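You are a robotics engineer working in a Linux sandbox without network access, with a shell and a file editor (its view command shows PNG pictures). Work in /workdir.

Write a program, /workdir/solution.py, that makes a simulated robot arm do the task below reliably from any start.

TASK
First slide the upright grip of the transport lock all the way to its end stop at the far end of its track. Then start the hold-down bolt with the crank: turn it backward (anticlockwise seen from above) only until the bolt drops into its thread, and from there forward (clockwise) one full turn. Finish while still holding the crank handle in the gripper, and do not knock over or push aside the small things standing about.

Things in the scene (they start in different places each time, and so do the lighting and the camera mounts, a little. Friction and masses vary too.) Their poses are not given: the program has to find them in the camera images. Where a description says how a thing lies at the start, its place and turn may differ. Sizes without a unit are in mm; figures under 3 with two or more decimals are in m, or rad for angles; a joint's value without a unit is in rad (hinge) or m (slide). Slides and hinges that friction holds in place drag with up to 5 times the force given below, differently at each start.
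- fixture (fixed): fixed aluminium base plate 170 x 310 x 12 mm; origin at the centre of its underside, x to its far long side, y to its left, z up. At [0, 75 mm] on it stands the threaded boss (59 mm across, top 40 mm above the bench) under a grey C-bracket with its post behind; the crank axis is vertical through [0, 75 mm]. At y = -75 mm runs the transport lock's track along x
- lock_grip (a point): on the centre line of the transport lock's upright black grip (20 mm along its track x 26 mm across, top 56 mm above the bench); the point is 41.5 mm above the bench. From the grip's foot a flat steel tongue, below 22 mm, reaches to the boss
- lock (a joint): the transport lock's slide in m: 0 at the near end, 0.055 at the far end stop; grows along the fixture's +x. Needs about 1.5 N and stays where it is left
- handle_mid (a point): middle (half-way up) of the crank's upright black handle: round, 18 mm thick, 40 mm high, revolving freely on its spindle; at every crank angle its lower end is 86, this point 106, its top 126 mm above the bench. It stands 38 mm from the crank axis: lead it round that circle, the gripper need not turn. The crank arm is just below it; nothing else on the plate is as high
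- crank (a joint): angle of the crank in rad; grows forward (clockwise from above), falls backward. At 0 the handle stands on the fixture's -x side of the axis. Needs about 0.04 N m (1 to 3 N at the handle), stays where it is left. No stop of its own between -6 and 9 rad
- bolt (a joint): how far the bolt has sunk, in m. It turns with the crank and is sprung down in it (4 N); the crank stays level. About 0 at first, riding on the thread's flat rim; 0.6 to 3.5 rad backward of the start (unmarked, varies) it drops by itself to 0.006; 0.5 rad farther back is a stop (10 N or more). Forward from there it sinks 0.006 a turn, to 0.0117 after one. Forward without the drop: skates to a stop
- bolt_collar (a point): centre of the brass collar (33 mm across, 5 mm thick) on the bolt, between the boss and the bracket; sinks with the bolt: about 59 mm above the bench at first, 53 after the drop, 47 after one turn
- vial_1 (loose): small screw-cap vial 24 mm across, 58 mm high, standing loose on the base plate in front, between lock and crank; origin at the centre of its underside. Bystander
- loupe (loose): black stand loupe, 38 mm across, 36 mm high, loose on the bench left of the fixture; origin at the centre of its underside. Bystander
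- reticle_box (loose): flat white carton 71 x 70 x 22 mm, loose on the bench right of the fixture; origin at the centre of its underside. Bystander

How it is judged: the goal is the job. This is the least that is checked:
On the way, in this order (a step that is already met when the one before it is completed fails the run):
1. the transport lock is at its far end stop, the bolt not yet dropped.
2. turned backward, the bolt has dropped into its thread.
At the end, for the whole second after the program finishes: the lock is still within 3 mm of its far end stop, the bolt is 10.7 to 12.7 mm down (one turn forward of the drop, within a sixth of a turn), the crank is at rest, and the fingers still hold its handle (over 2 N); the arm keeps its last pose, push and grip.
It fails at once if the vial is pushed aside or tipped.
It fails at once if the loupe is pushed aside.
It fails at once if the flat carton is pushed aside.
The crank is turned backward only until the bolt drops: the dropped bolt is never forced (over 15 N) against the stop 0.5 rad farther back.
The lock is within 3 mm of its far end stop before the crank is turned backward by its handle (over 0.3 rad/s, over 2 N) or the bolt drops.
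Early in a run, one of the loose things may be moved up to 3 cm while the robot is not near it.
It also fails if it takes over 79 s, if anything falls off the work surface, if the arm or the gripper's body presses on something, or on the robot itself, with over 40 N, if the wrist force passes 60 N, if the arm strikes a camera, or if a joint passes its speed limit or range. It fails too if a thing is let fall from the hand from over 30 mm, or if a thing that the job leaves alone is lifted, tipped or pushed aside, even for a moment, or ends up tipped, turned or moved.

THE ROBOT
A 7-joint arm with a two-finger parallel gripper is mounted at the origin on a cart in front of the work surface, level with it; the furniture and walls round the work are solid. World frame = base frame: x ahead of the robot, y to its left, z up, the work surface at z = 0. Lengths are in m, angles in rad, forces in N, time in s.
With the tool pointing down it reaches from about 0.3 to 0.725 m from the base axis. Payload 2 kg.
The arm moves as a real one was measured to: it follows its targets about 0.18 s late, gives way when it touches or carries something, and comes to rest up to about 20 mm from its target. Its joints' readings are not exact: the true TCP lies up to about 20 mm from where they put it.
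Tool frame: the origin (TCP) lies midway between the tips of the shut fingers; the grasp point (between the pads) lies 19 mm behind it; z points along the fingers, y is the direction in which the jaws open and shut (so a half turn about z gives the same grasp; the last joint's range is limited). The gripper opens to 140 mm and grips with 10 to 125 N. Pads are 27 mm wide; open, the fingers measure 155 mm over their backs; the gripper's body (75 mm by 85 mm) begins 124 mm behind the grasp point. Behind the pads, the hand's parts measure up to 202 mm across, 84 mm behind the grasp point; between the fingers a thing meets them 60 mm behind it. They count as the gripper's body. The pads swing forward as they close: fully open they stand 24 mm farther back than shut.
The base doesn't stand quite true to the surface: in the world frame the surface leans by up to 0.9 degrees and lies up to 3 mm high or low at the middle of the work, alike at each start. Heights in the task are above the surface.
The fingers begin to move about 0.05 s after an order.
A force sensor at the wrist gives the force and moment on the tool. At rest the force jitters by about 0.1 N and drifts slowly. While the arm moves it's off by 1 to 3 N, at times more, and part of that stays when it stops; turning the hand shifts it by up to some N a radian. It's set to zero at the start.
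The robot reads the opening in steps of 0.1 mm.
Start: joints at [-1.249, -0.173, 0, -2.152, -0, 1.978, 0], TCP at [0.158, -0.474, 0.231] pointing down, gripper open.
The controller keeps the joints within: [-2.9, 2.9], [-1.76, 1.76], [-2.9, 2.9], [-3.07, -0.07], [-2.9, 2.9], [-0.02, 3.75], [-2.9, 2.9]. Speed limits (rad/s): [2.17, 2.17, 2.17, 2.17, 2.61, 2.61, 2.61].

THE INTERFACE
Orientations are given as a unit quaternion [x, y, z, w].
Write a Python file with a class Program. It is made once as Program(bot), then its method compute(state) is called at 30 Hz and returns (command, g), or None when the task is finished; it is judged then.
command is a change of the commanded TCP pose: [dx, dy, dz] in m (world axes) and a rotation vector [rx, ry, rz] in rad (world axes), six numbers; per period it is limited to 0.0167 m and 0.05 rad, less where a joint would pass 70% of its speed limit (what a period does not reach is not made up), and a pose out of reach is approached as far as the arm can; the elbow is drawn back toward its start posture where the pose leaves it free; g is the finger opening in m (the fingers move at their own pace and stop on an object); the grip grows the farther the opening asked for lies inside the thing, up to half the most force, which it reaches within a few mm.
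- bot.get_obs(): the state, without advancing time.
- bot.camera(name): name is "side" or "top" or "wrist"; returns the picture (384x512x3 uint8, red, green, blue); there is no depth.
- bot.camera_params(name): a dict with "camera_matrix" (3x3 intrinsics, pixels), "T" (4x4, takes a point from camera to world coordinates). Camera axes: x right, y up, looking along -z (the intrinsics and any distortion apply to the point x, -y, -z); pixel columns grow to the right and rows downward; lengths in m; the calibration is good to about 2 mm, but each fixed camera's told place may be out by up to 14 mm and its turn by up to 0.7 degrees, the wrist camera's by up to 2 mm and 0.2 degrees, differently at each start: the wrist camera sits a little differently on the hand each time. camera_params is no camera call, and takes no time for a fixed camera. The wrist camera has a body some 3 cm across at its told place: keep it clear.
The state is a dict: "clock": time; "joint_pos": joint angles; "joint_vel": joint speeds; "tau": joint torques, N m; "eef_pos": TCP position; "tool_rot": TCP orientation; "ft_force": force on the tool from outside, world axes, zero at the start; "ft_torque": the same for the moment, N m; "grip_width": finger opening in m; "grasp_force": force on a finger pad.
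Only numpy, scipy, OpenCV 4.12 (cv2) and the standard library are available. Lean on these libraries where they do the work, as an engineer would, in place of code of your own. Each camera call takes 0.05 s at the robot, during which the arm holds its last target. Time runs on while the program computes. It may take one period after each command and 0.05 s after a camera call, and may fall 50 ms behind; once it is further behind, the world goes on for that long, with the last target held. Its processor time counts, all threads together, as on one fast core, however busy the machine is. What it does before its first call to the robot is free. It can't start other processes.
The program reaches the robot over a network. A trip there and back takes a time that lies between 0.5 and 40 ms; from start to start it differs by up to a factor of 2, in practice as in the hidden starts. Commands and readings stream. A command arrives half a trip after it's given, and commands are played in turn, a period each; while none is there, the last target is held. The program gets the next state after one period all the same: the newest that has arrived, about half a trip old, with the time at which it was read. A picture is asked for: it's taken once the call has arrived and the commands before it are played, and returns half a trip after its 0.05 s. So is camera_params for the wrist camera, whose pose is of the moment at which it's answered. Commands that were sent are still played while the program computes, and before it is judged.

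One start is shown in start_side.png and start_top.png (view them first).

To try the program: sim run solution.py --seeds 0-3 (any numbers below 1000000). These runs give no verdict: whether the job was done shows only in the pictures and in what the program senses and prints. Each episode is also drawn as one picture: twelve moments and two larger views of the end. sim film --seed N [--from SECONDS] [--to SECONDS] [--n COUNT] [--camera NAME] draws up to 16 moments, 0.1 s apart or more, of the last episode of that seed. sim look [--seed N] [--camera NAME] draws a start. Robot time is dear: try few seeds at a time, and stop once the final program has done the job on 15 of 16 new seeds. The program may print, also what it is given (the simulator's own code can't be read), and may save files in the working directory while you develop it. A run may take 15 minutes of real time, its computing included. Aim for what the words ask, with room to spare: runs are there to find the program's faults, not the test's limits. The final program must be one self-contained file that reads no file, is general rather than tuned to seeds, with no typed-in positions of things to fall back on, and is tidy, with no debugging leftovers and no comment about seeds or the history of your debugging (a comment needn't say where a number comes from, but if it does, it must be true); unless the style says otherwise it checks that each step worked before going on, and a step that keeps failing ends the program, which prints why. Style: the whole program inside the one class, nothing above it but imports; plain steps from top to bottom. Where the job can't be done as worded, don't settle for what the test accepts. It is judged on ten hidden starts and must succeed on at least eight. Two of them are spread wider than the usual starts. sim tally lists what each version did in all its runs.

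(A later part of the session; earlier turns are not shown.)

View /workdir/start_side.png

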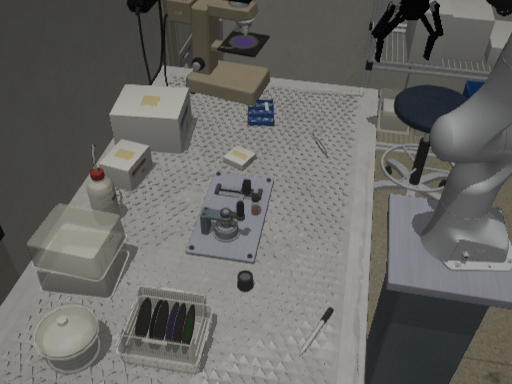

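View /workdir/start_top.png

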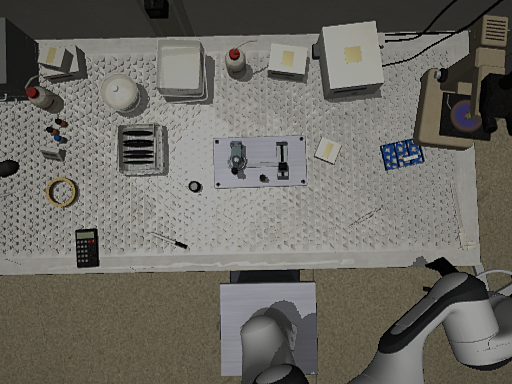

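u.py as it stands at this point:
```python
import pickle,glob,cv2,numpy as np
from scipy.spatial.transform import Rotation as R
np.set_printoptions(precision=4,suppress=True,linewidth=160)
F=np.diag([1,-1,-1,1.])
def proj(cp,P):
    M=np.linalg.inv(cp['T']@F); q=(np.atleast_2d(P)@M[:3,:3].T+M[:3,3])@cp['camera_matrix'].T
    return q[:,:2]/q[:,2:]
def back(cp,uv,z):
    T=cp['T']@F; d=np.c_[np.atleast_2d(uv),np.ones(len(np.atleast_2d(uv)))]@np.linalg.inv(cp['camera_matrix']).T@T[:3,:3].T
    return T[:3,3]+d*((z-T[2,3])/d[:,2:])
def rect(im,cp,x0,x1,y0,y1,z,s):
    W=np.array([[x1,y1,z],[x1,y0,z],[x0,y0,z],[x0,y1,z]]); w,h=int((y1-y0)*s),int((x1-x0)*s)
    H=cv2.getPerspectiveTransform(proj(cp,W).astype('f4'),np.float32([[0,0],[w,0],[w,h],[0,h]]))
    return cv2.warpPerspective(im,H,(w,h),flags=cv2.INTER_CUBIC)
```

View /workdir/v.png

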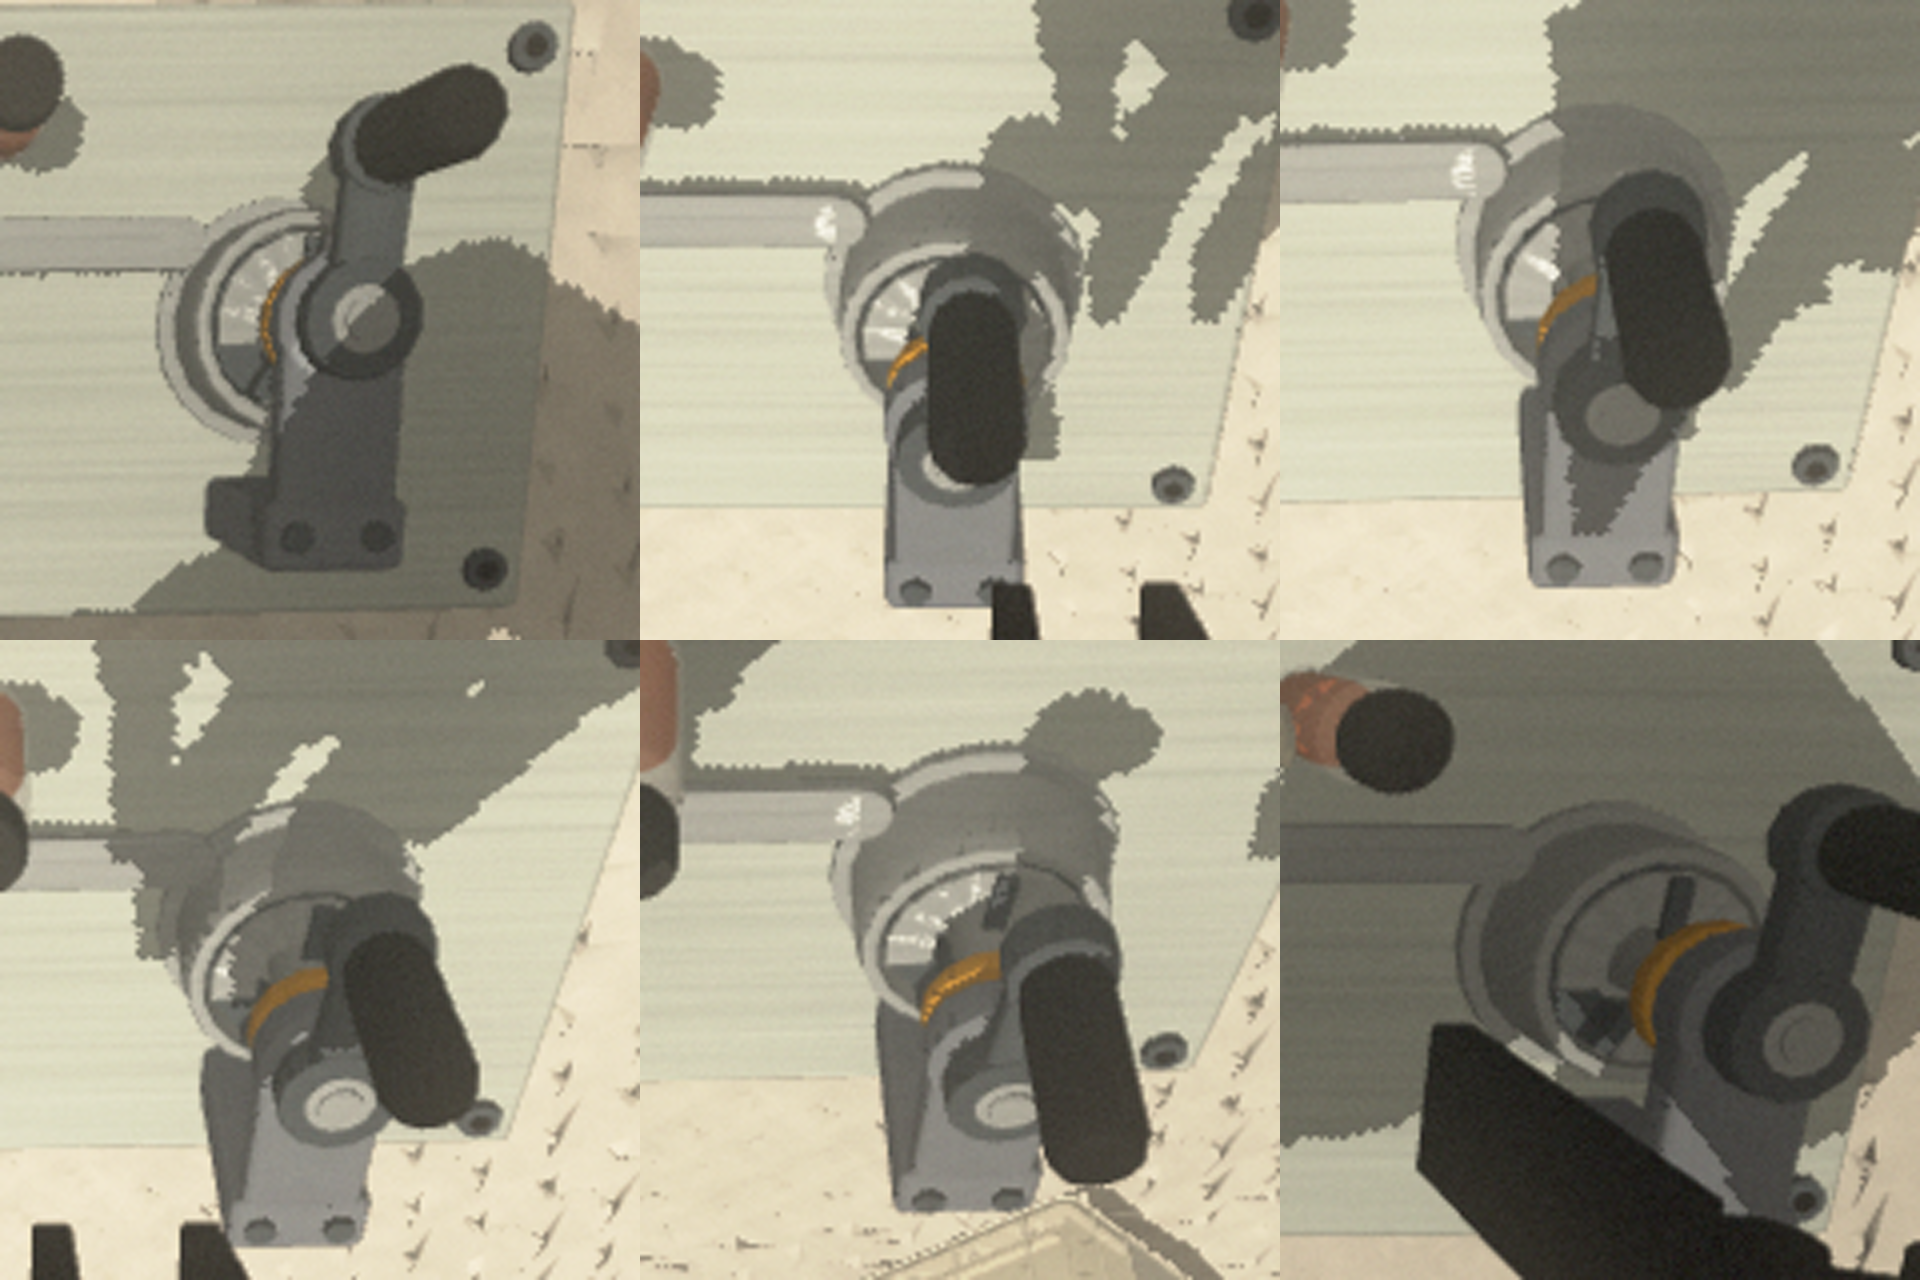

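```bash
cd /workdir; cat > m.py <<'E'
from u import *
from scipy.optimize import least_squares
l,s=pickle.load(open('d/p2.pkl','rb'))
X0=np.eye(4);X0[:3,:3]=R.from_euler('z',48.3,degrees=True).as_matrix();X0[:3,3]=[.537,.112,0]
o=[]
for i in (0,3,5,8):
    cp=dict(s[i][2]);cp['T']=np.linalg.inv(X0)@cp['T']
    im=rect(s[i][1],cp,-.11,.11,-.175,.175,.012,2700)[...,::-1].copy()
    for x in (-.085,.085): cv2.line(im,(0,int((.11-x)*2700)),(2000,int((.11-x)*2700)),(0,0,255),1)
    for y in (-.155,.155,-.075,.075): cv2.line(im,(int((.175-y)*2700),0),(int((.175-y)*2700),2000),(0,0,255),1)
    o.append(im)
cv2.imwrite('v.png',np.vstack([np.hstack(o[:2]),np.hstack(o[2:])]))
E
python3 m.py
```

View /workdir/v.png

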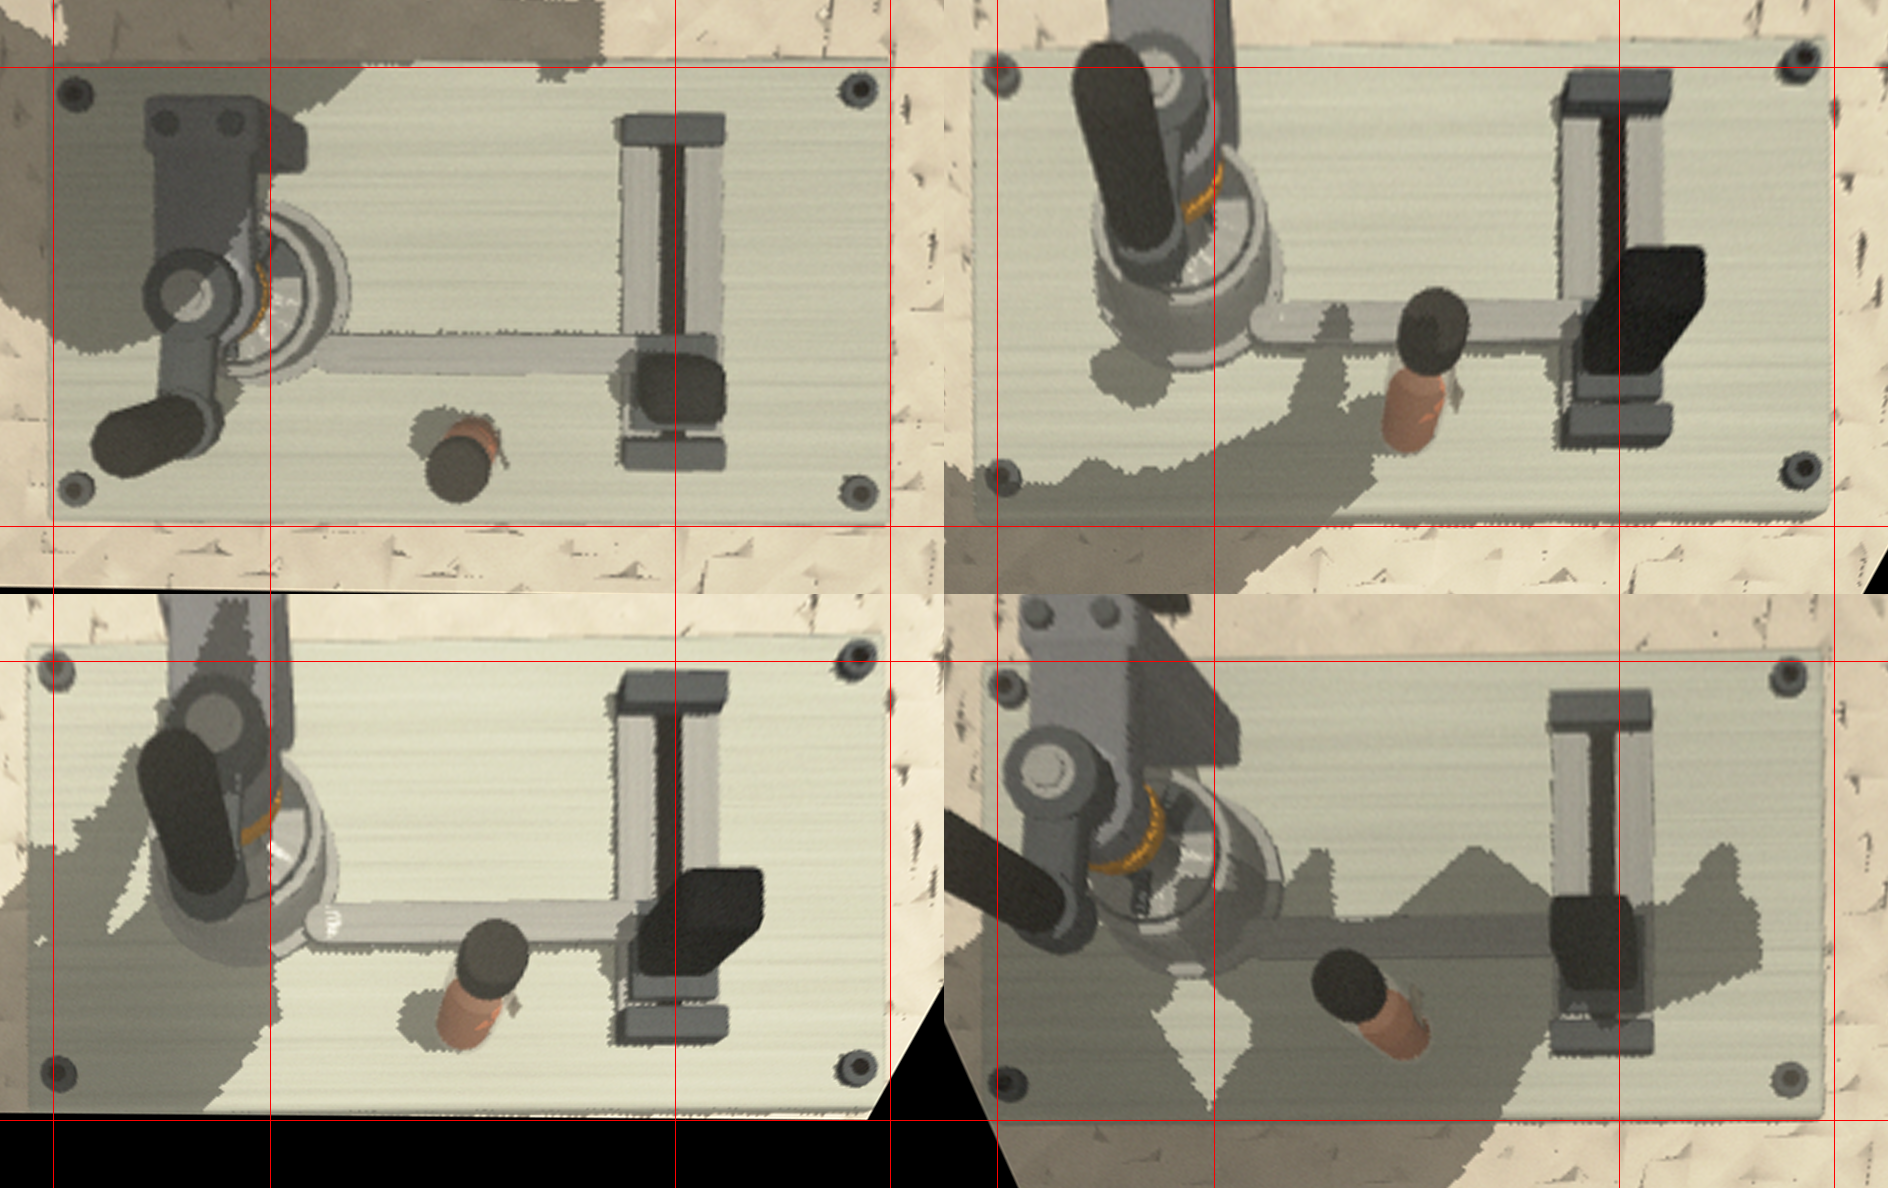

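```bash
cd /workdir; cat > solution.py <<'E'
import cv2
import numpy as np
from scipy.optimize import least_squares
from scipy.spatial import cKDTree
from scipy.spatial.transform import Rotation


class Program:
    """Slides the transport lock home, then starts the hold-down bolt with the crank.

    The fixture is located by its four corner screws. Its pose is measured anew with the wrist
    camera before each contact, which cancels most of the error of the joint readings.
    """

    DT = 1 / 30
    OPEN = 0.14

    # The fixture in its own frame (m).
    SCREWS = np.array([[-0.073, -0.143, 0.0145], [0.073, -0.143, 0.0145],
                       [0.073, 0.143, 0.0145], [-0.073, 0.143, 0.0145]])
    TRACK_Y = -0.075
    GRIP_END_X = 0.0225      # centre of the lock's grip at the far end stop
    AXIS = np.array([0.0, 0.075, 0.0])
    CRANK_RADIUS = 0.038
    COLLAR_RADIUS = 0.0165

    PAD_HALF_WIDTH = 0.0135
    CRANK_TILT = 0.55        # lean of the hand that lets the wrist camera see under the bracket

    def __init__(self, bot):
        self.bot = bot
        self.state = bot.get_obs()
        self.goal_pos = np.array(self.state["eef_pos"])
        self.goal_rot = Rotation.from_quat(self.state["tool_rot"])
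        self.opening = self.OPEN
        self.fixture = np.eye(4)     # fixture frame -> world, as the joint readings see it
        self.steps = self.job()

    def compute(self, state):
        self.state = state
        try:
            command = next(self.steps, None)
        except RuntimeError as reason:
            print(f"Stopped at {state['clock']:.1f} s: {reason}")
            return None
        return None if command is None else (command, self.opening)

    # ------------------------------------------------------------------ the job

    def job(self):
        yield from self.find_fixture()
        yield from self.slide_lock()
        yield from self.grasp_handle()
        drop_angle, rim_height = yield from self.turn_back_until_drop()
        yield from self.turn_forward(drop_angle + 2 * np.pi)
        yield from self.check_end(rim_height)

    def find_fixture(self):
        """Roughly with the top camera, then with the wrist camera from above the plate."""
        for _ in range(3):
            if self.search_plate(self.shoot("top"), self.pose(0.0, [0.55, 0.0, 0.0]), 0.45):
                break
            yield from self.wait(0.3)
        else:
            raise RuntimeError("the top camera does not find the fixture")
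        for height in (0.22, 0.27, 0.20):
            yield from self.move(self.to_world([0.04, 0.02, height]), self.hand(0.0, 0.2), 0.35)
            yield from self.wait(0.4)
            if self.search_plate(self.shoot("wrist"), self.fixture, 0.25):
                return
        raise RuntimeError("the wrist camera does not find the fixture")

    def slide_lock(self):
        """Pushes the grip along its track with shut fingers until the end stop answers."""
        grip_x = yield from self.look_at_lock()
        for _ in range(3):
            behind = grip_x - 0.010 - self.PAD_HALF_WIDTH - 0.010
            self.opening = 0.004
            yield from self.move(self.to_world([behind, self.TRACK_Y, 0.10]), speed=0.15)
            yield from self.settle()
            yield from self.descend(self.to_world([behind, self.TRACK_Y, 0.039]))
            stopped = yield from self.push_lock()
            clear = self.goal_pos - 0.015 * self.fixture[:3, 0]
            yield from self.move(clear, speed=0.08)
            yield from self.move(clear + [0.0, 0.0, 0.10], speed=0.2)
            grip_x = yield from self.look_at_lock()
            if stopped and abs(grip_x - self.GRIP_END_X) < 0.003:
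                return
        raise RuntimeError("the lock does not reach its far end stop")

    def look_at_lock(self):
        yield from self.move(self.to_world([0.05, 0.0, 0.165]), self.hand(0.0, 0.0))
        self.opening = self.OPEN
        shot = yield from self.look()
        places = np.arange(-0.045, 0.04, 0.0005)
        grips = [self.upright([x, self.TRACK_Y], (0.010, 0.013), 0.027, 0.056, 5) for x in places]
        return places[self.best_outline(shot, grips, "the lock's grip")]

    def push_lock(self):
        """True if the push ended against something solid near the end of the track."""
        along = self.fixture[:3, 0]
        end = self.GRIP_END_X - 0.010 - self.PAD_HALF_WIDTH
        zero = yield from self.rest_force()
        while self.to_fixture(self.goal_pos)[0] < end + 0.035:
            left = end - self.to_fixture(self.state["eef_pos"])[0]
            resistance = (zero - self.state["ft_force"]) @ along
            if resistance > (14.0 if left < 0.008 else 25.0):
                return left < 0.008
            speed = 0.035 if left > 0.014 else 0.015
            yield self.step(self.goal_pos + along * speed * self.DT)
        return False

    def grasp_handle(self):
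        """Grips the handle with the hand leaning to the side that the crank will not sweep."""
        self.angle = self.handle_angle((yield from self.look()))
        axis = self.to_world(self.AXIS)
        sideways = self.fixture_yaw() - np.arctan2(axis[1], axis[0]) + 1.3
        side = np.clip(np.clip(sideways, self.angle + 0.5, self.angle + 2.0), 0.4, 1.7)
        hand = self.hand(-side, self.CRANK_TILT)
        for _ in range(3):
            self.opening = self.OPEN
            yield from self.move(self.to_world(self.on_circle(self.angle, 0.16)), hand)
            self.angle = self.handle_angle((yield from self.look()))
            tips = self.to_world(self.on_circle(self.angle, 0.113)) + hand.apply([0, 0, 0.012])
            self.opening = 0.055
            yield from self.move(tips + [0.0, 0.0, 0.04], speed=0.1)
            yield from self.settle()
            yield from self.descend(tips)
            self.force_zero = yield from self.rest_force()
            self.opening = 0.010
            yield from self.wait(1.0)
            if self.holding():
                return
            self.opening = 0.055
            yield from self.wait(0.6)
            yield from self.move(tips + [0.0, 0.0, 0.06], speed=0.1)
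        raise RuntimeError("the fingers do not get hold of the crank handle")

    def turn_back_until_drop(self):
        raise RuntimeError("todo")
        yield

    def holding(self):
        return 0.012 < self.state["grip_width"] < 0.024 and self.state["grasp_force"] > 5.0

    # ------------------------------------------------------------------ motion

    def step(self, pos, rot=None):
        """The command that takes the goal to this pose in one period."""
        rot = self.goal_rot if rot is None else rot
        command = np.r_[pos - self.goal_pos, (rot * self.goal_rot.inv()).as_rotvec()]
        self.goal_pos, self.goal_rot = np.array(pos), rot
        return command

    def wait(self, seconds):
        for _ in range(round(seconds / self.DT)):
            yield np.zeros(6)

    def move(self, pos, rot=None, speed=0.2):
        """A straight move that starts and ends smoothly; speed is the mean speed."""
        start_pos, start_rot = self.goal_pos, self.goal_rot
        turn = np.zeros(3) if rot is None else (rot * start_rot.inv()).as_rotvec()
        seconds = max(np.linalg.norm(pos - start_pos) / (0.85 * speed),
                      np.linalg.norm(turn) / 0.8, 0.4)
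        for u in np.linspace(0, 1, int(seconds / self.DT) + 2)[1:]:
            u = u * u * (3 - 2 * u)
            yield self.step(start_pos + u * (pos - start_pos),
                            Rotation.from_rotvec(u * turn) * start_rot)

    def settle(self):
        """Trims the command until the arm really stands at its goal."""
        yield from self.wait(0.25)
        for _ in range(45):
            miss = self.goal_pos - self.state["eef_pos"]
            twist = (self.goal_rot * Rotation.from_quat(self.state["tool_rot"]).inv()).as_rotvec()
            if np.linalg.norm(miss) < 0.001:
                break
            yield 0.08 * np.r_[miss, 0.5 * twist]
        if np.linalg.norm(miss) > 0.005:
            raise RuntimeError("the arm does not reach its place")

    def descend(self, pos):
        """A slow move into a place that should be free."""
        zero = yield from self.rest_force()
        for command in self.move(pos, speed=0.06):
            if np.linalg.norm(self.state["ft_force"] - zero) > 12.0:
                raise RuntimeError("the fingers touch something on the way down")
            yield command
        yield from self.settle()

    def rest_force(self):
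        forces = []
        for command in self.wait(0.17):
            yield command
            forces.append(self.state["ft_force"])
        return np.mean(forces, axis=0)

    # ------------------------------------------------------------------ geometry

    @staticmethod
    def pose(yaw, origin):
        pose = np.eye(4)
        pose[:3, :3] = Rotation.from_euler("z", yaw).as_matrix()
        pose[:3, 3] = origin
        return pose

    def to_world(self, point):
        return self.fixture[:3, :3] @ point + self.fixture[:3, 3]

    def to_fixture(self, point):
        return (point - self.fixture[:3, 3]) @ self.fixture[:3, :3]

    def fixture_yaw(self):
        return np.arctan2(self.fixture[1, 0], self.fixture[0, 0])

    def hand(self, yaw, tilt):
        """Hand pointing down, turned by yaw from the fixture's x, leaning to its camera's side."""
        return (Rotation.from_matrix(self.fixture[:3, :3])
                * Rotation.from_euler("ZYX", [yaw, -tilt, np.pi]))

    def on_circle(self, angle, height):
        """The point of the handle's axis at this crank angle, in the fixture frame."""
        return self.AXIS + [-self.CRANK_RADIUS * np.cos(angle),
                            self.CRANK_RADIUS * np.sin(angle), height]

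    @staticmethod
    def upright(centre, half_sizes, bottom, top, squareness=2):
        """Rim points of an upright prism: round at squareness 2, boxier above."""
        t = np.linspace(0, 2 * np.pi, 24, endpoint=False)
        rim = np.c_[np.cos(t), np.sin(t)]
        rim = centre + np.sign(rim) * np.abs(rim) ** (2 / squareness) * half_sizes
        return np.array([[x, y, z] for z in (bottom, top) for x, y in rim])

    # ------------------------------------------------------------------ vision

    def shoot(self, camera):
        """A picture, its log brightness, and the 3x4 matrix from the world to its pixels."""
        image = self.bot.camera(camera)
        params = self.bot.camera_params(camera)
        to_camera = np.linalg.inv(params["T"] @ np.diag([1.0, -1.0, -1.0, 1.0]))
        return {"image": image, "light": np.log(image.mean(axis=2, dtype=np.float32) + 8),
                "projection": params["camera_matrix"] @ to_camera[:3], "eye": params["T"][:3, 3]}

    @staticmethod
    def project(shot, frame, points):
        matrix = shot["projection"] @ frame
        pixels = points @ matrix[:, :3].T + matrix[:, 3]
        return pixels[..., :2] / pixels[..., 2:]

    def dark_spots(self, shot, frame, centre, reach, count):
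        """The best screw-like spots within reach of centre: places in frame, and contrasts."""
        half = round(reach * 1000) + 12
        corner = np.array([centre[0] - half / 1000, centre[1] - half / 1000, self.SCREWS[0, 2]])
        grid = np.array([[0.001, 0, corner[0]], [0, 0.001, corner[1]], [0, 0, corner[2]], [0, 0, 1]])
        plan = cv2.warpPerspective(shot["light"], shot["projection"] @ frame @ grid,
                                   (2 * half + 1,) * 2, flags=cv2.INTER_LINEAR | cv2.WARP_INVERSE_MAP)
        ring = cv2.circle(np.zeros((21, 21), np.uint8), (10, 10), 10, 1)
        around = cv2.erode(cv2.GaussianBlur(plan, (0, 0), 1.5), ring)
        inside = cv2.GaussianBlur(plan, (0, 0), 3.0)
        contrast = around - inside
        peaks = (inside == cv2.erode(inside, np.ones((7, 7)))) & (contrast > 0.12)
        rows, cols = np.array(np.nonzero(peaks[12:-12, 12:-12])) + 12
        best = np.argsort(-contrast[rows, cols])[:count]
        r, c = rows[best], cols[best]

        def vertex(before, at, after):
            return 0.5 * (before - after) / (before - 2 * at + after + 1e-9)

        x = c + vertex(inside[r, c - 1], inside[r, c], inside[r, c + 1])
        y = r + vertex(inside[r - 1, c], inside[r, c], inside[r + 1, c])
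        return corner + np.c_[x, y, 0 * x] / 1000, contrast[r, c]

    def search_plate(self, shot, frame, reach):
        """Finds the four screws among the dark spots, with no guess of the plate's place."""
        spots, contrast = self.dark_spots(shot, frame, (0.0, 0.0), reach, 150)
        if len(spots) < 4:
            return False
        # Each pair of spots is tried as the plate's diagonal; x + iy makes turning a product.
        places = spots[:, 0] + 1j * spots[:, 1]
        model = self.SCREWS[:, 0] + 1j * self.SCREWS[:, 1]
        tree = cKDTree(spots[:, :2])
        turns = (places[None, :] - places[:, None]) / (model[2] - model[0])
        best_score, best = 0.0, None
        for i, j in np.argwhere(np.abs(np.abs(turns) - 1) < 0.08):
            centre = (places[i] + places[j]) / 2
            corners = centre + turns[i, j] * model
            misses, found = tree.query(np.c_[corners.real, corners.imag])
            if misses.max() > 0.008:
                continue
            guess = frame @ self.pose(np.angle(turns[i, j]), [centre.real, centre.imag, 0.0])
            score = contrast[found].min() * self.track_contrast(shot, guess)
            if score > best_score:
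                best_score, best = score, (guess, self.project(shot, frame, spots[found]))
        if best_score < 0.03:
            return False
        self.fixture = best[0]
        return self.fit_pose(shot, self.SCREWS, best[1])

    def track_contrast(self, shot, frame):
        """How much darker the lock's track is than the bare plate on either side of it."""
        x, y = np.meshgrid(np.linspace(-0.04, 0.05, 19), self.TRACK_Y + np.array([-0.04, 0.0, 0.045]))
        pixels = self.project(shot, frame, np.dstack([x, y, np.full_like(x, 0.016)]))
        right, slot, left = np.median(self.sample(shot["light"], pixels), axis=1)
        return min(right, left) - slot

    @staticmethod
    def sample(image, pixels):
        return cv2.remap(image, pixels.astype(np.float32), None, cv2.INTER_LINEAR,
                         borderMode=cv2.BORDER_REPLICATE)

    def fit_pose(self, shot, screws, pixels):
        """Adjusts the fixture's pose to the seen screws; False if they do not fit it."""
        def adjusted(change):
            shift = np.eye(4)
            shift[:3, :3] = Rotation.from_rotvec(change[3:]).as_matrix()
            shift[:3, 3] = change[:3]
            return self.fixture @ shift

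        def errors(change):
            misses = self.project(shot, adjusted(change), screws) - pixels
            return np.r_[misses.ravel() / 0.4, change[:3] / 0.015, change[3:] / 0.012]

        fit = least_squares(errors, np.zeros(6), x_scale=0.01)
        if np.abs(fit.fun[:pixels.size]).max() > 4.0:
            return False
        self.fixture = adjusted(fit.x)
        return True

    def refine_pose(self, shot):
        """Finds the screws near where they should be; one of them may be hidden."""
        screws, pixels = [], []
        for screw in self.SCREWS:
            spots, contrast = self.dark_spots(shot, self.fixture, screw, 0.018, 1)
            if len(spots) and contrast[0] > 0.2:
                screws.append(screw)
                pixels.append(self.project(shot, self.fixture, spots[0]))
        screws, pixels = np.array(screws), np.array(pixels)
        if len(screws) < 3:
            return False
        return self.fit_pose(shot, screws, pixels)

    def look(self):
        """A wrist picture with the arm at rest, after fitting the fixture's pose to it."""
        for _ in range(4):
            yield from self.wait(0.5)
            shot = self.shoot("wrist")
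            if self.refine_pose(shot):
                return shot
            yield from self.move(self.goal_pos + [0.0, 0.0, 0.015] + self.goal_rot.apply([0.015, 0.01, 0]))
        raise RuntimeError("the wrist camera does not see the plate's screws")

    def best_outline(self, shot, shapes, name):
        """The index of the convex shape that is darkest against its surroundings."""
        scores = []
        for shape in shapes:
            hull = cv2.convexHull(self.project(shot, self.fixture, shape).astype(np.float32))[:, 0]
            hull = np.vstack([hull, hull[:1]])
            run = np.r_[0, np.cumsum(np.linalg.norm(np.diff(hull, axis=0), axis=1))]
            even = np.linspace(0, run[-1], 60, endpoint=False)
            rim = np.c_[np.interp(even, run, hull[:, 0]), np.interp(even, run, hull[:, 1])]
            outward = (np.roll(rim, -1, axis=0) - np.roll(rim, 1, axis=0)) @ [[0, -1], [1, 0]]
            outward /= np.linalg.norm(outward, axis=1, keepdims=True)
            light = self.sample(shot["light"], rim + np.multiply.outer([-4, -1.2, 1.2, 2.5], outward))
            scores.append(np.minimum(light[2:].mean(axis=0) - light[:2].mean(axis=0), 0.6).mean()
                          - 0.3 * light[:2].mean())
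        best = int(np.argmax(scores))
        if scores[best] - np.median(scores) < 0.15:
            raise RuntimeError(f"{name} does not show in the wrist picture")
        return best

    def handle_angle(self, shot):
        angles = np.arange(-np.pi, np.pi, 0.025)
        handles = [self.upright(self.on_circle(a, 0.0)[:2], 0.009, 0.087, 0.1255) for a in angles]
        return angles[self.best_outline(shot, handles, "the crank handle")]
E
cat > off.py <<'E'
from u import *
import solution,time
class B:
    def get_obs(s): return dict(eef_pos=np.zeros(3),tool_rot=[0,0,0,1])
    def camera(s,n): return s.im
    def camera_params(s,n): return s.cp
b=B();P=solution.Program(b)
def sh(im,cp): b.im,b.cp=im,cp; return P.shoot('x')
def draw(im,shot,shapes,k=2):
    im=cv2.resize(im[...,::-1],None,fx=k,fy=k,interpolation=cv2.INTER_CUBIC)
    for s in shapes:
        h=cv2.convexHull((((P.project(shot,P.fixture,s)+.5)*k-.5)*16).astype(np.int32)); cv2.polylines(im,[h],True,(0,0,255),1,cv2.LINE_AA,4)
    return im
E
cat > t1.py <<'E'
from off import *
l,s=pickle.load(open(glob.glob('d/p1*')[0],'rb'))
for i in range(5,17):
    S=sh(cv2.imread('pics/look_%d.png'%i)[...,::-1].copy(),s[0][2]);t=time.time()
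    ok=P.search_plate(S,P.pose(0,[.55,0,0]),.45); t=time.time()-t
    print(i,ok,P.fixture[:3,3],round(P.fixture_yaw(),2),np.array([P.dark_spots(S,P.fixture,c,.008,1)[1].sum() for c in P.SCREWS]),P.track_contrast(S,P.fixture),round(t,2))
print(P.search_plate(sh(*s[0][1:3]),P.pose(0,[.55,0,0]),.45),P.fixture[:3,3])
print(P.search_plate(sh(*s[3][1:3]),P.fixture,.25),P.fixture[:3,3])
l,s=pickle.load(open('d/p2.pkl','rb'));o=[]
for n,im,cp,st in s:
    S=sh(im,cp); ok=P.refine_pose(S)
    places = np.arange(-0.045, 0.04, 0.0005)
    g=[P.upright([x, P.TRACK_Y], (0.010, 0.013), 0.027, 0.056, 5) for x in places]
    try: gi=P.best_outline(S,g,'g');a=P.handle_angle(S)
    except RuntimeError as e: print(e)
    print(ok,P.fixture[:3,3],R.from_matrix(P.fixture[:3,:3]).as_euler('ZYX'),np.array([P.dark_spots(S,P.fixture,c,.008,1)[1].sum() for c in P.SCREWS]),round(places[gi],4),round(a,3))
    o.append(draw(im,S,[g[gi],P.upright(P.on_circle(a,0)[:2],.009,.087,.1255)]+[P.upright(c[:2],.0065,c[2],c[2]) for c in P.SCREWS])[:520])
cv2.imwrite('v.png',np.vstack([np.hstack([o[i],o[j]]) for i,j in((0,1),(3,5),(7,8))]))
E
python3 t1.py
```

View /workdir/v.png

```text
5 True [ 0.5281 -0.0327 -0.0216] 0.13 [1.2656 1.3676 1.2752 1.218 ] 2.7934022 0.13
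6 True [ 0.4734 -0.0466 -0.0434] 0.03 [1.4055 1.3407 1.2274 1.1392] 2.7238104 0.13
7 True [ 0.4571 -0.0562 -0.036 ] 0.07 [0.8121 0.7796 0.78   0.7595] 1.434046 0.04
8 True [ 0.5806 -0.0834 -0.0158] -0.72 [1.4605 1.4241 1.5842 1.4043] 2.691975 0.11
9 True [ 0.4844 -0.0315 -0.0331] -0.31 [1.3979 1.3317 1.3947 1.4283] 2.7530901 0.06
10 True [ 0.5198 -0.0583 -0.0387] 0.41 [1.3095 1.3769 1.446  1.254 ] 2.543145 0.06
11 True [ 0.5177  0.058  -0.044 ] 0.0 [1.0002 1.2111 0.9519 0.82  ] 1.6322124 0.1
12 True [ 0.4788 -0.0539 -0.0163] -0.43 [1.0595 1.0935 1.0624 1.1383] 2.4959207 0.04
13 True [ 0.4756 -0.05   -0.0425] -0.14 [1.1245 1.3955 1.4631 1.3045] 2.7122238 0.1
14 True [ 0.6835  0.0039 -0.0191] 0.07 [0.9368 1.0278 0.9701 0.9704] 1.6500201 0.06
15 True [ 0.5442 -0.0773 -0.018 ] 0.33 [1.3786 1.3447 1.2746 1.503 ] 2.3731418 0.08
16 True [ 0.5365  0.1088 -0.017 ] 0.13 [0.762  0.7486 0.7825 0.7229] 1.4756515 0.07
True [ 0.5111  0.1445 -0.0149]
True [0.5357 0.1075 0.0036]
True [0.5369 0.1152 0.0038] [ 0.8436  0.0012 -0.0216] [0.6206 0.7793 0.4922 0.5603] -0.032 0.083
False [0.5369 0.1152 0.0038] [ 0.8436  0.0012 -0.0216] [0.6187 0.     0.     0.1801] -0.0325 0.108
True [0.535  0.1188 0.0071] [ 0.8442  0.0028 -0.0205] [0.7265 0.4349 0.514  0.451 ] -0.034 0.083
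True [0.5325 0.119  0.0076] [ 0.8464  0.0003 -0.0176] [0.6946 0.5188 0.3209 0.3329] -0.0345 0.058
True [0.5335 0.1205 0.0082] [ 0.8453  0.0024 -0.0131] [0.     0.4529 0.4005 0.4658] -0.034 0.083
True [0.5335 0.12   0.0072] [ 0.8453  0.0008 -0.0152] [0.3228 0.5223 0.4197 0.5213] -0.034 0.083
True [0.5334 0.1187 0.0062] [ 0.8448  0.0033 -0.015 ] [0.637  0.4768 0.     0.3852] -0.035 0.083
True [0.5303 0.118  0.0053] [ 0.8421  0.0119 -0.0153] [0.5998 0.3502 0.     0.3804] -0.0365 0.058
True [0.5332 0.116  0.0046] [ 0.8451  0.0132 -0.0173] [0.5755 0.6444 0.2952 0.2165] -0.034 0.108
False [0.5332 0.116  0.0046] [ 0.8451  0.0132 -0.0173] [0.6042 0.7771 0.     0.    ] -0.032 0.083
False [0.5332 0.116  0.0046] [ 0.8451  0.0132 -0.0173] [0.     0.5317 0.     0.    ] -0.035 -0.042
```

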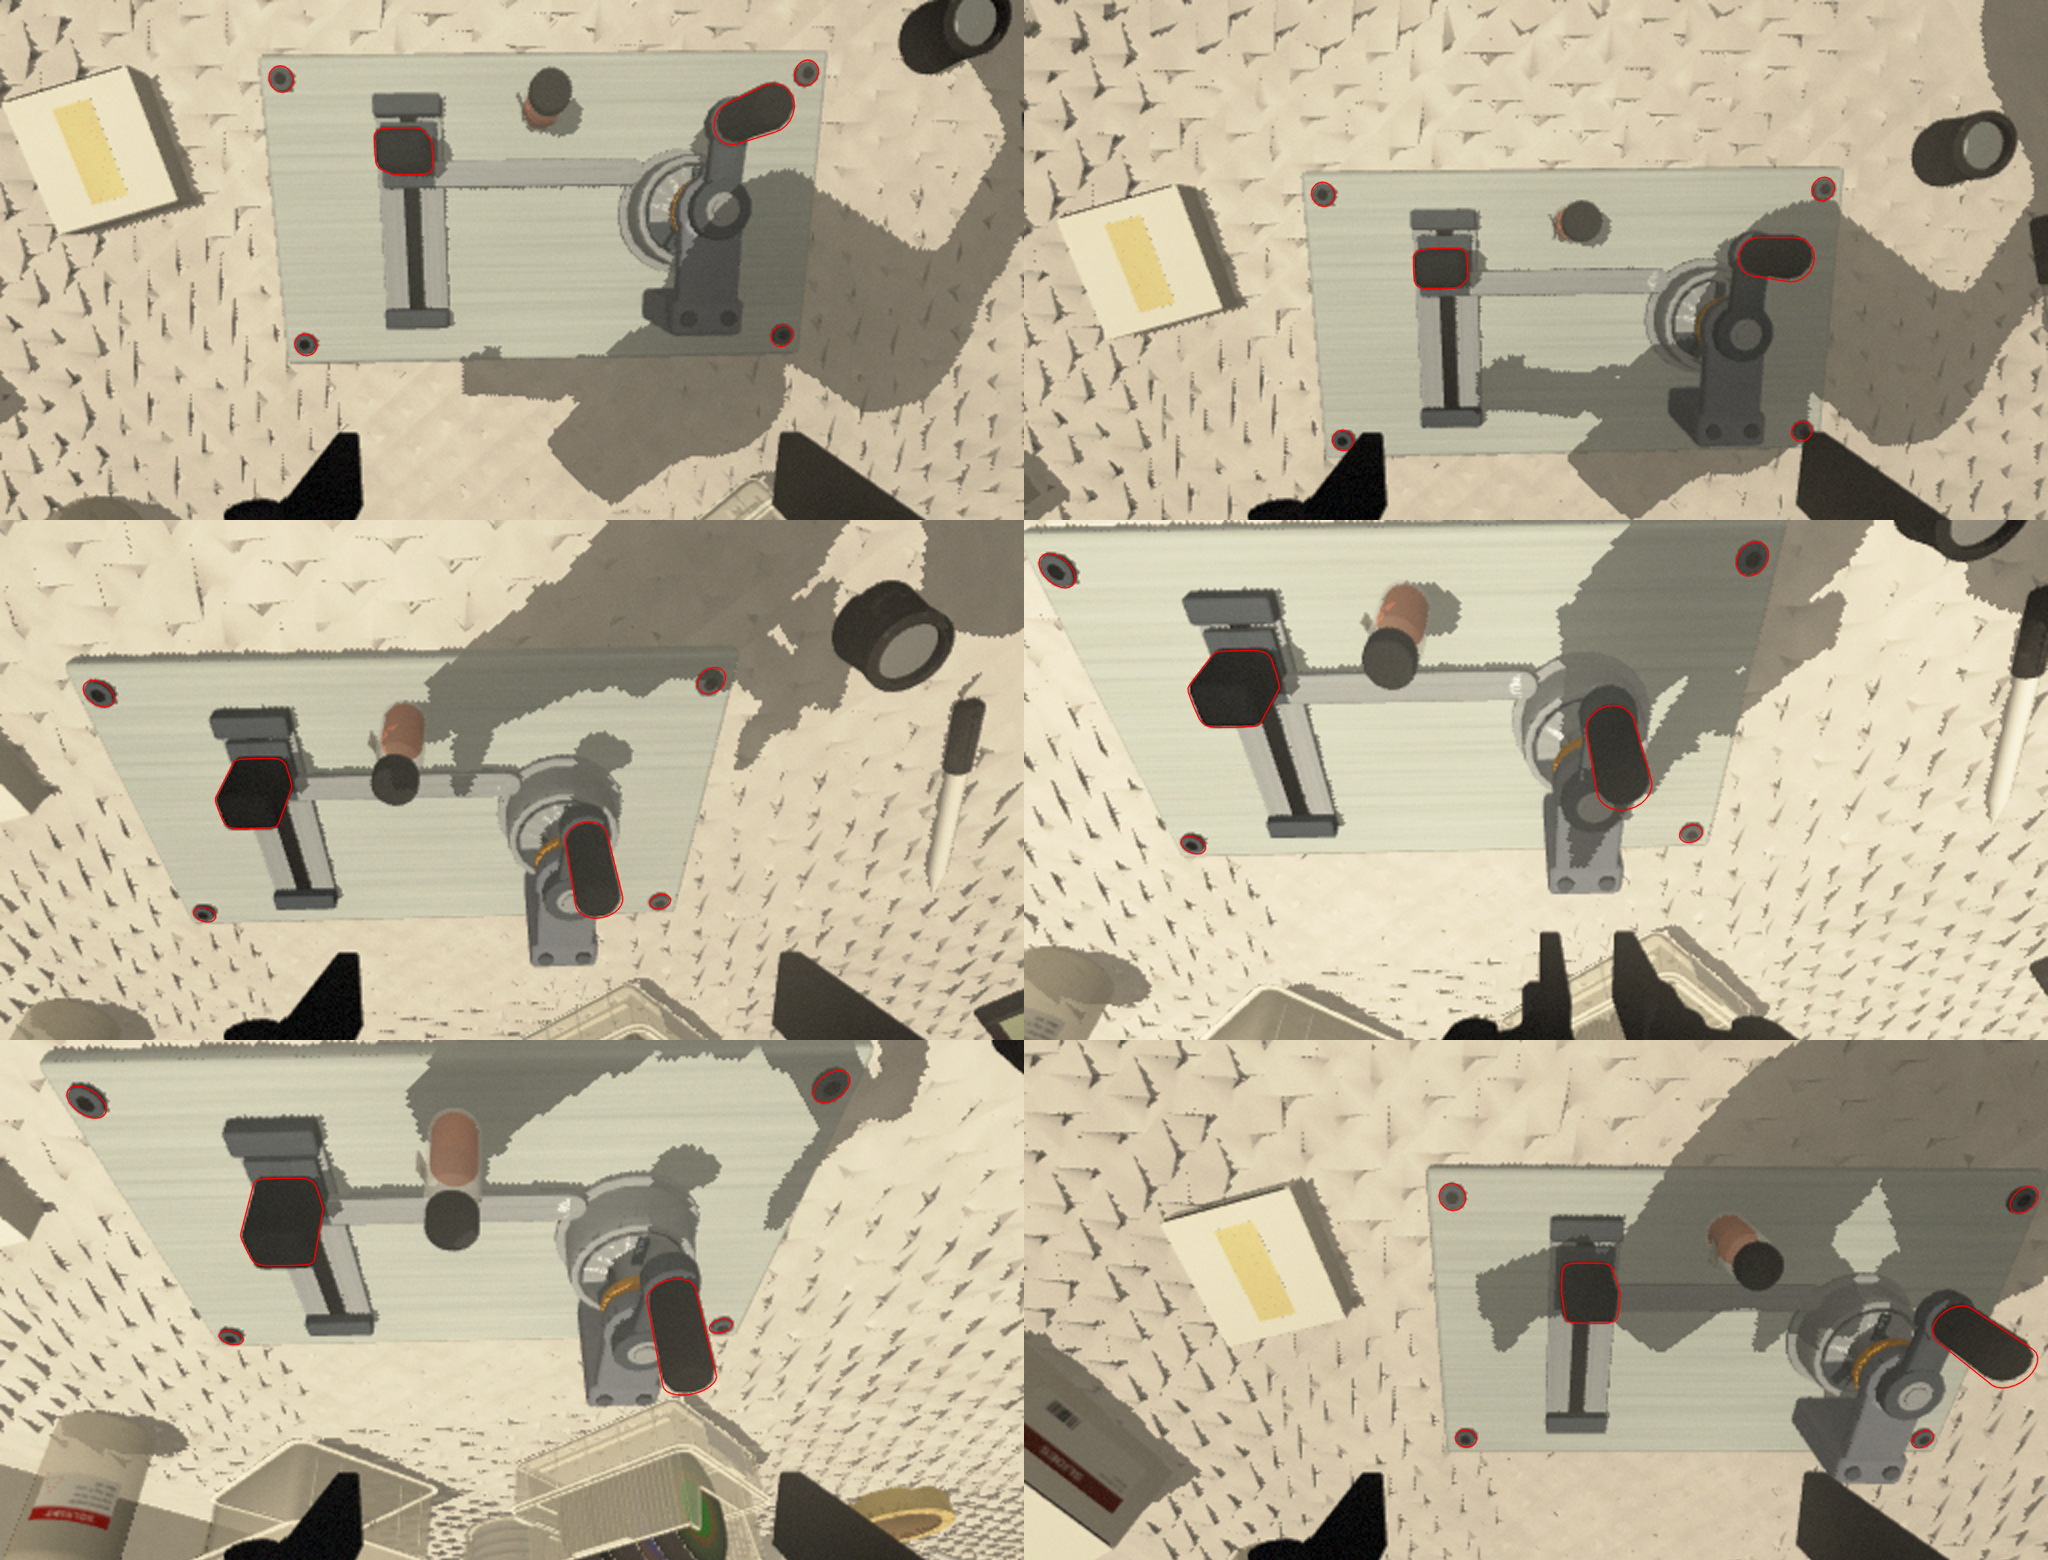

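```bash
cd /workdir; python3 - <<'E'
s=open('solution.py').read()
s=s.replace("0.0145]","0.0155]").replace("[0.05, 0.0, 0.165]","[0.07, 0.0, 0.165]")
s=s.replace('''        raise RuntimeError("todo")
        yield
''','''        """Turns backward a little at a time, reading the collar's height after each bit."""
        start = self.angle
        self.hub = self.state["eef_pos"] - self.fixture[:3, :3] @ (self.on_circle(start, 0) - self.AXIS)
        heights = []
        while self.crank_angle() > start - 3.9 and self.angle > start - 4.4:
            height = self.collar_height()
            if height is not None:
                if len(heights) >= 3 and height < np.median(heights[-5:]) - 0.0035:
                    return self.crank_angle(), np.median(heights[-5:])
                heights.append(height)
            for _ in range(4):
                if self.crank_load() < -9.0:
                    raise RuntimeError("stop")
                yield self.crank_step(-0.45)
        raise RuntimeError("the bolt does not drop")

    def turn_forward(self, angle):
        rate = 0.0
        while (left := angle - self.crank_angle()) > 0.05:
            if self.crank_load() > 20.0:
                raise RuntimeError("the crank jams")
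            rate = min(rate + 1.5 * self.DT, 0.8, 0.1 + 1.5 * left)
            yield self.crank_step(rate)
        yield from self.wait(1.0)

    def check_end(self, rim_height):
        yield from self.wait(0.1)
        print("depth", rim_height - self.collar_height())

    def crank_angle(self):
        """The crank's angle as the arm's readings give it."""
        x, y, _ = (self.state["eef_pos"] - self.hub) @ self.fixture[:3, :3]
        return self.angle + (np.arctan2(y, -x) - self.angle + np.pi) % (2 * np.pi) - np.pi

    def forward(self):
        angle = self.crank_angle()
        return self.fixture[:3, :3] @ [np.sin(angle), np.cos(angle), 0.0]

    def crank_load(self):
        """The force with which the hand drives the handle forward."""
        return (self.force_zero - self.state["ft_force"]) @ self.forward()

    def crank_step(self, rate):
        """One period along the circle, giving way to forces across it."""
        if not self.holding():
            raise RuntimeError("the crank handle has slipped from the fingers")
        across = self.state["ft_force"] - self.force_zero + self.crank_load() * self.forward()
        give = np.clip(0.0008 * across, -0.01, 0.01) * self.DT
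        before = self.to_world(self.on_circle(self.angle, 0.0))
        self.angle += rate * self.DT
        return self.step(self.goal_pos + self.to_world(self.on_circle(self.angle, 0.0)) - before + give)
''')
s+='''
    def collar_height(self):
        """Height of the brass collar's lower edge in a new wrist picture; None if unseen."""
        shot = self.shoot("wrist")
        x, y, _ = self.to_fixture(shot["eye"]) - self.AXIS
        heights = np.arange(0.036, 0.068, 0.00025)
        z, bearing = np.meshgrid(heights, np.arctan2(y, x) + np.linspace(-0.8, 0.8, 21))
        wall = self.AXIS + np.dstack([self.COLLAR_RADIUS * np.cos(bearing),
                                      self.COLLAR_RADIUS * np.sin(bearing), z])
        colour = self.sample(shot["image"].astype(np.float32), self.project(shot, self.fixture, wall))
        brass = (colour[..., 0] - colour[..., 2]) / (colour[..., 0] + colour[..., 2] + 20)
        brass -= np.median(brass)
        edges = [heights[np.argmax(line > 0.5 * line.max())] for line in brass if line.max() > 0.15]
        return np.median(edges) if len(edges) >= 5 else None
'''
open('solution.py','w').write(s)
E
cat > tail.py <<'E'

import pickle as _pk, time as _t
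_Base=Program
class Program(_Base):
    def __init__(s,bot):
        s.log=[];s.shots=[];s.ev=[];s.col=[];s.sent=np.zeros(3)
        _Base.__init__(s,bot)
    def compute(s,st):
        try: r=_Base.compute(s,st)
        except Exception:
            import traceback; print(traceback.format_exc()); r=None
        if r is not None: s.sent=s.sent+r[0][:3]
        cr=(s.angle,s.crank_angle(),s.crank_load()) if hasattr(s,'hub') else None
        s.log.append((dict(st),s.goal_pos.copy(),s.sent,cr,s.fixture.copy()))
        if r is None:
            f='d/r_%d.pkl'%(_t.time()*100%1e8); print(f)
            _pk.dump(dict(log=s.log,shots=s.shots,ev=s.ev,col=s.col,zero=getattr(s,'force_zero',None)),open(f,'wb'))
        return r
    def shoot(s,c):
        r=_Base.shoot(s,c); s.shots.append(dict(image=r['image'],projection=r['projection'],eye=r['eye'],t=s.state['clock'],X=s.fixture.copy())); return r
    def collar_height(s):
        h=_Base.collar_height(s); s.col.append((len(s.shots)-1,s.state['clock'],s.crank_angle() if hasattr(s,'hub') else s.angle,h)); return h
def _wrap(n,gen):
    f=getattr(_Base,n)
    def note(s,r):
        s.ev.append((n,s.state['clock'],len(s.shots)-1,s.fixture.copy(),None if isinstance(r,dict) else r))
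        if n=='refine_pose' and r: return
        print('%5.1f %s %s'%(s.state['clock'],n,(np.round(s.fixture[:3,3],4),round(float(s.fixture_yaw()),2)) if isinstance(r,dict) else '' if r is None else np.round(r,4)))
    def g(s,*a,**k):
        r=yield from f(s,*a,**k); note(s,r); return r
    def h(s,*a,**k):
        r=f(s,*a,**k); note(s,r); return r
    setattr(Program,n,g if gen else h)
for n in 'look look_at_lock push_lock grasp_handle turn_back_until_drop turn_forward'.split(): _wrap(n,1)
for n in 'search_plate handle_angle refine_pose'.split(): _wrap(n,0)
E
cat > go.sh <<'E'
cat solution.py tail.py > dev.py; sim run dev.py --seeds $1
E
time bash go.sh 1
```

```text
seed 1: ran (1.56 s, 0.2 s of it while the program computed)
  peaks (forces smoothed over 0.04 s; joint_speed as a share of its limit): {'wrist_N': 0.08, 'joint_speed': 0.0}
  printed:
    Traceback (most recent call last):
      File "/workdir/dev.py", line 446, in compute
        try: r=_Base.compute(s,st)
               ~~~~~~~~~~~~~^^^^^^
      File "/workdir/dev.py", line 42, in compute
        command = next(self.steps, None)
      File "/workdir/dev.py", line 51, in job
        yield from self.find_fixture()
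      File "/workdir/dev.py", line 61, in find_fixture
        if self.search_plate(self.shoot("top"), self.pose(0.0, [0.55, 0.0, 0.0]), 0.45):
           ~~~~~~~~~~~~~~~~~^^^^^^^^^^^^^^^^^^^^^^^^^^^^^^^^^^^^^^^^^^^^^^^^^^^^^^^^^^^
      File "/workdir/dev.py", line 469, in h
        r=f(s,*a,**k); note(s,r); return r
                       ~~~~^^^^^
      File "/workdir/dev.py", line 465, in note
        print('%5.1f %s %s'%(s.state['clock'],n,(np.round(s.fixture[:3,3],4),round(float(s.fixture_yaw()),2)) if isinstance(r,dict) else '' if r is None else np.round(r,4)))
                                                                                                                                                              ~~~~~~~~^^^^^
    numpy._core._exceptions._UFuncOutputCastingError: Cannot cast ufunc 'multiply' output from dtype('float64') to dtype('bool') with casting rule 'same_kind'
    
    d/r_21859618.pkl
1 run

real	0m5.788s
user	0m0.056s
sys	0m0.000s
```

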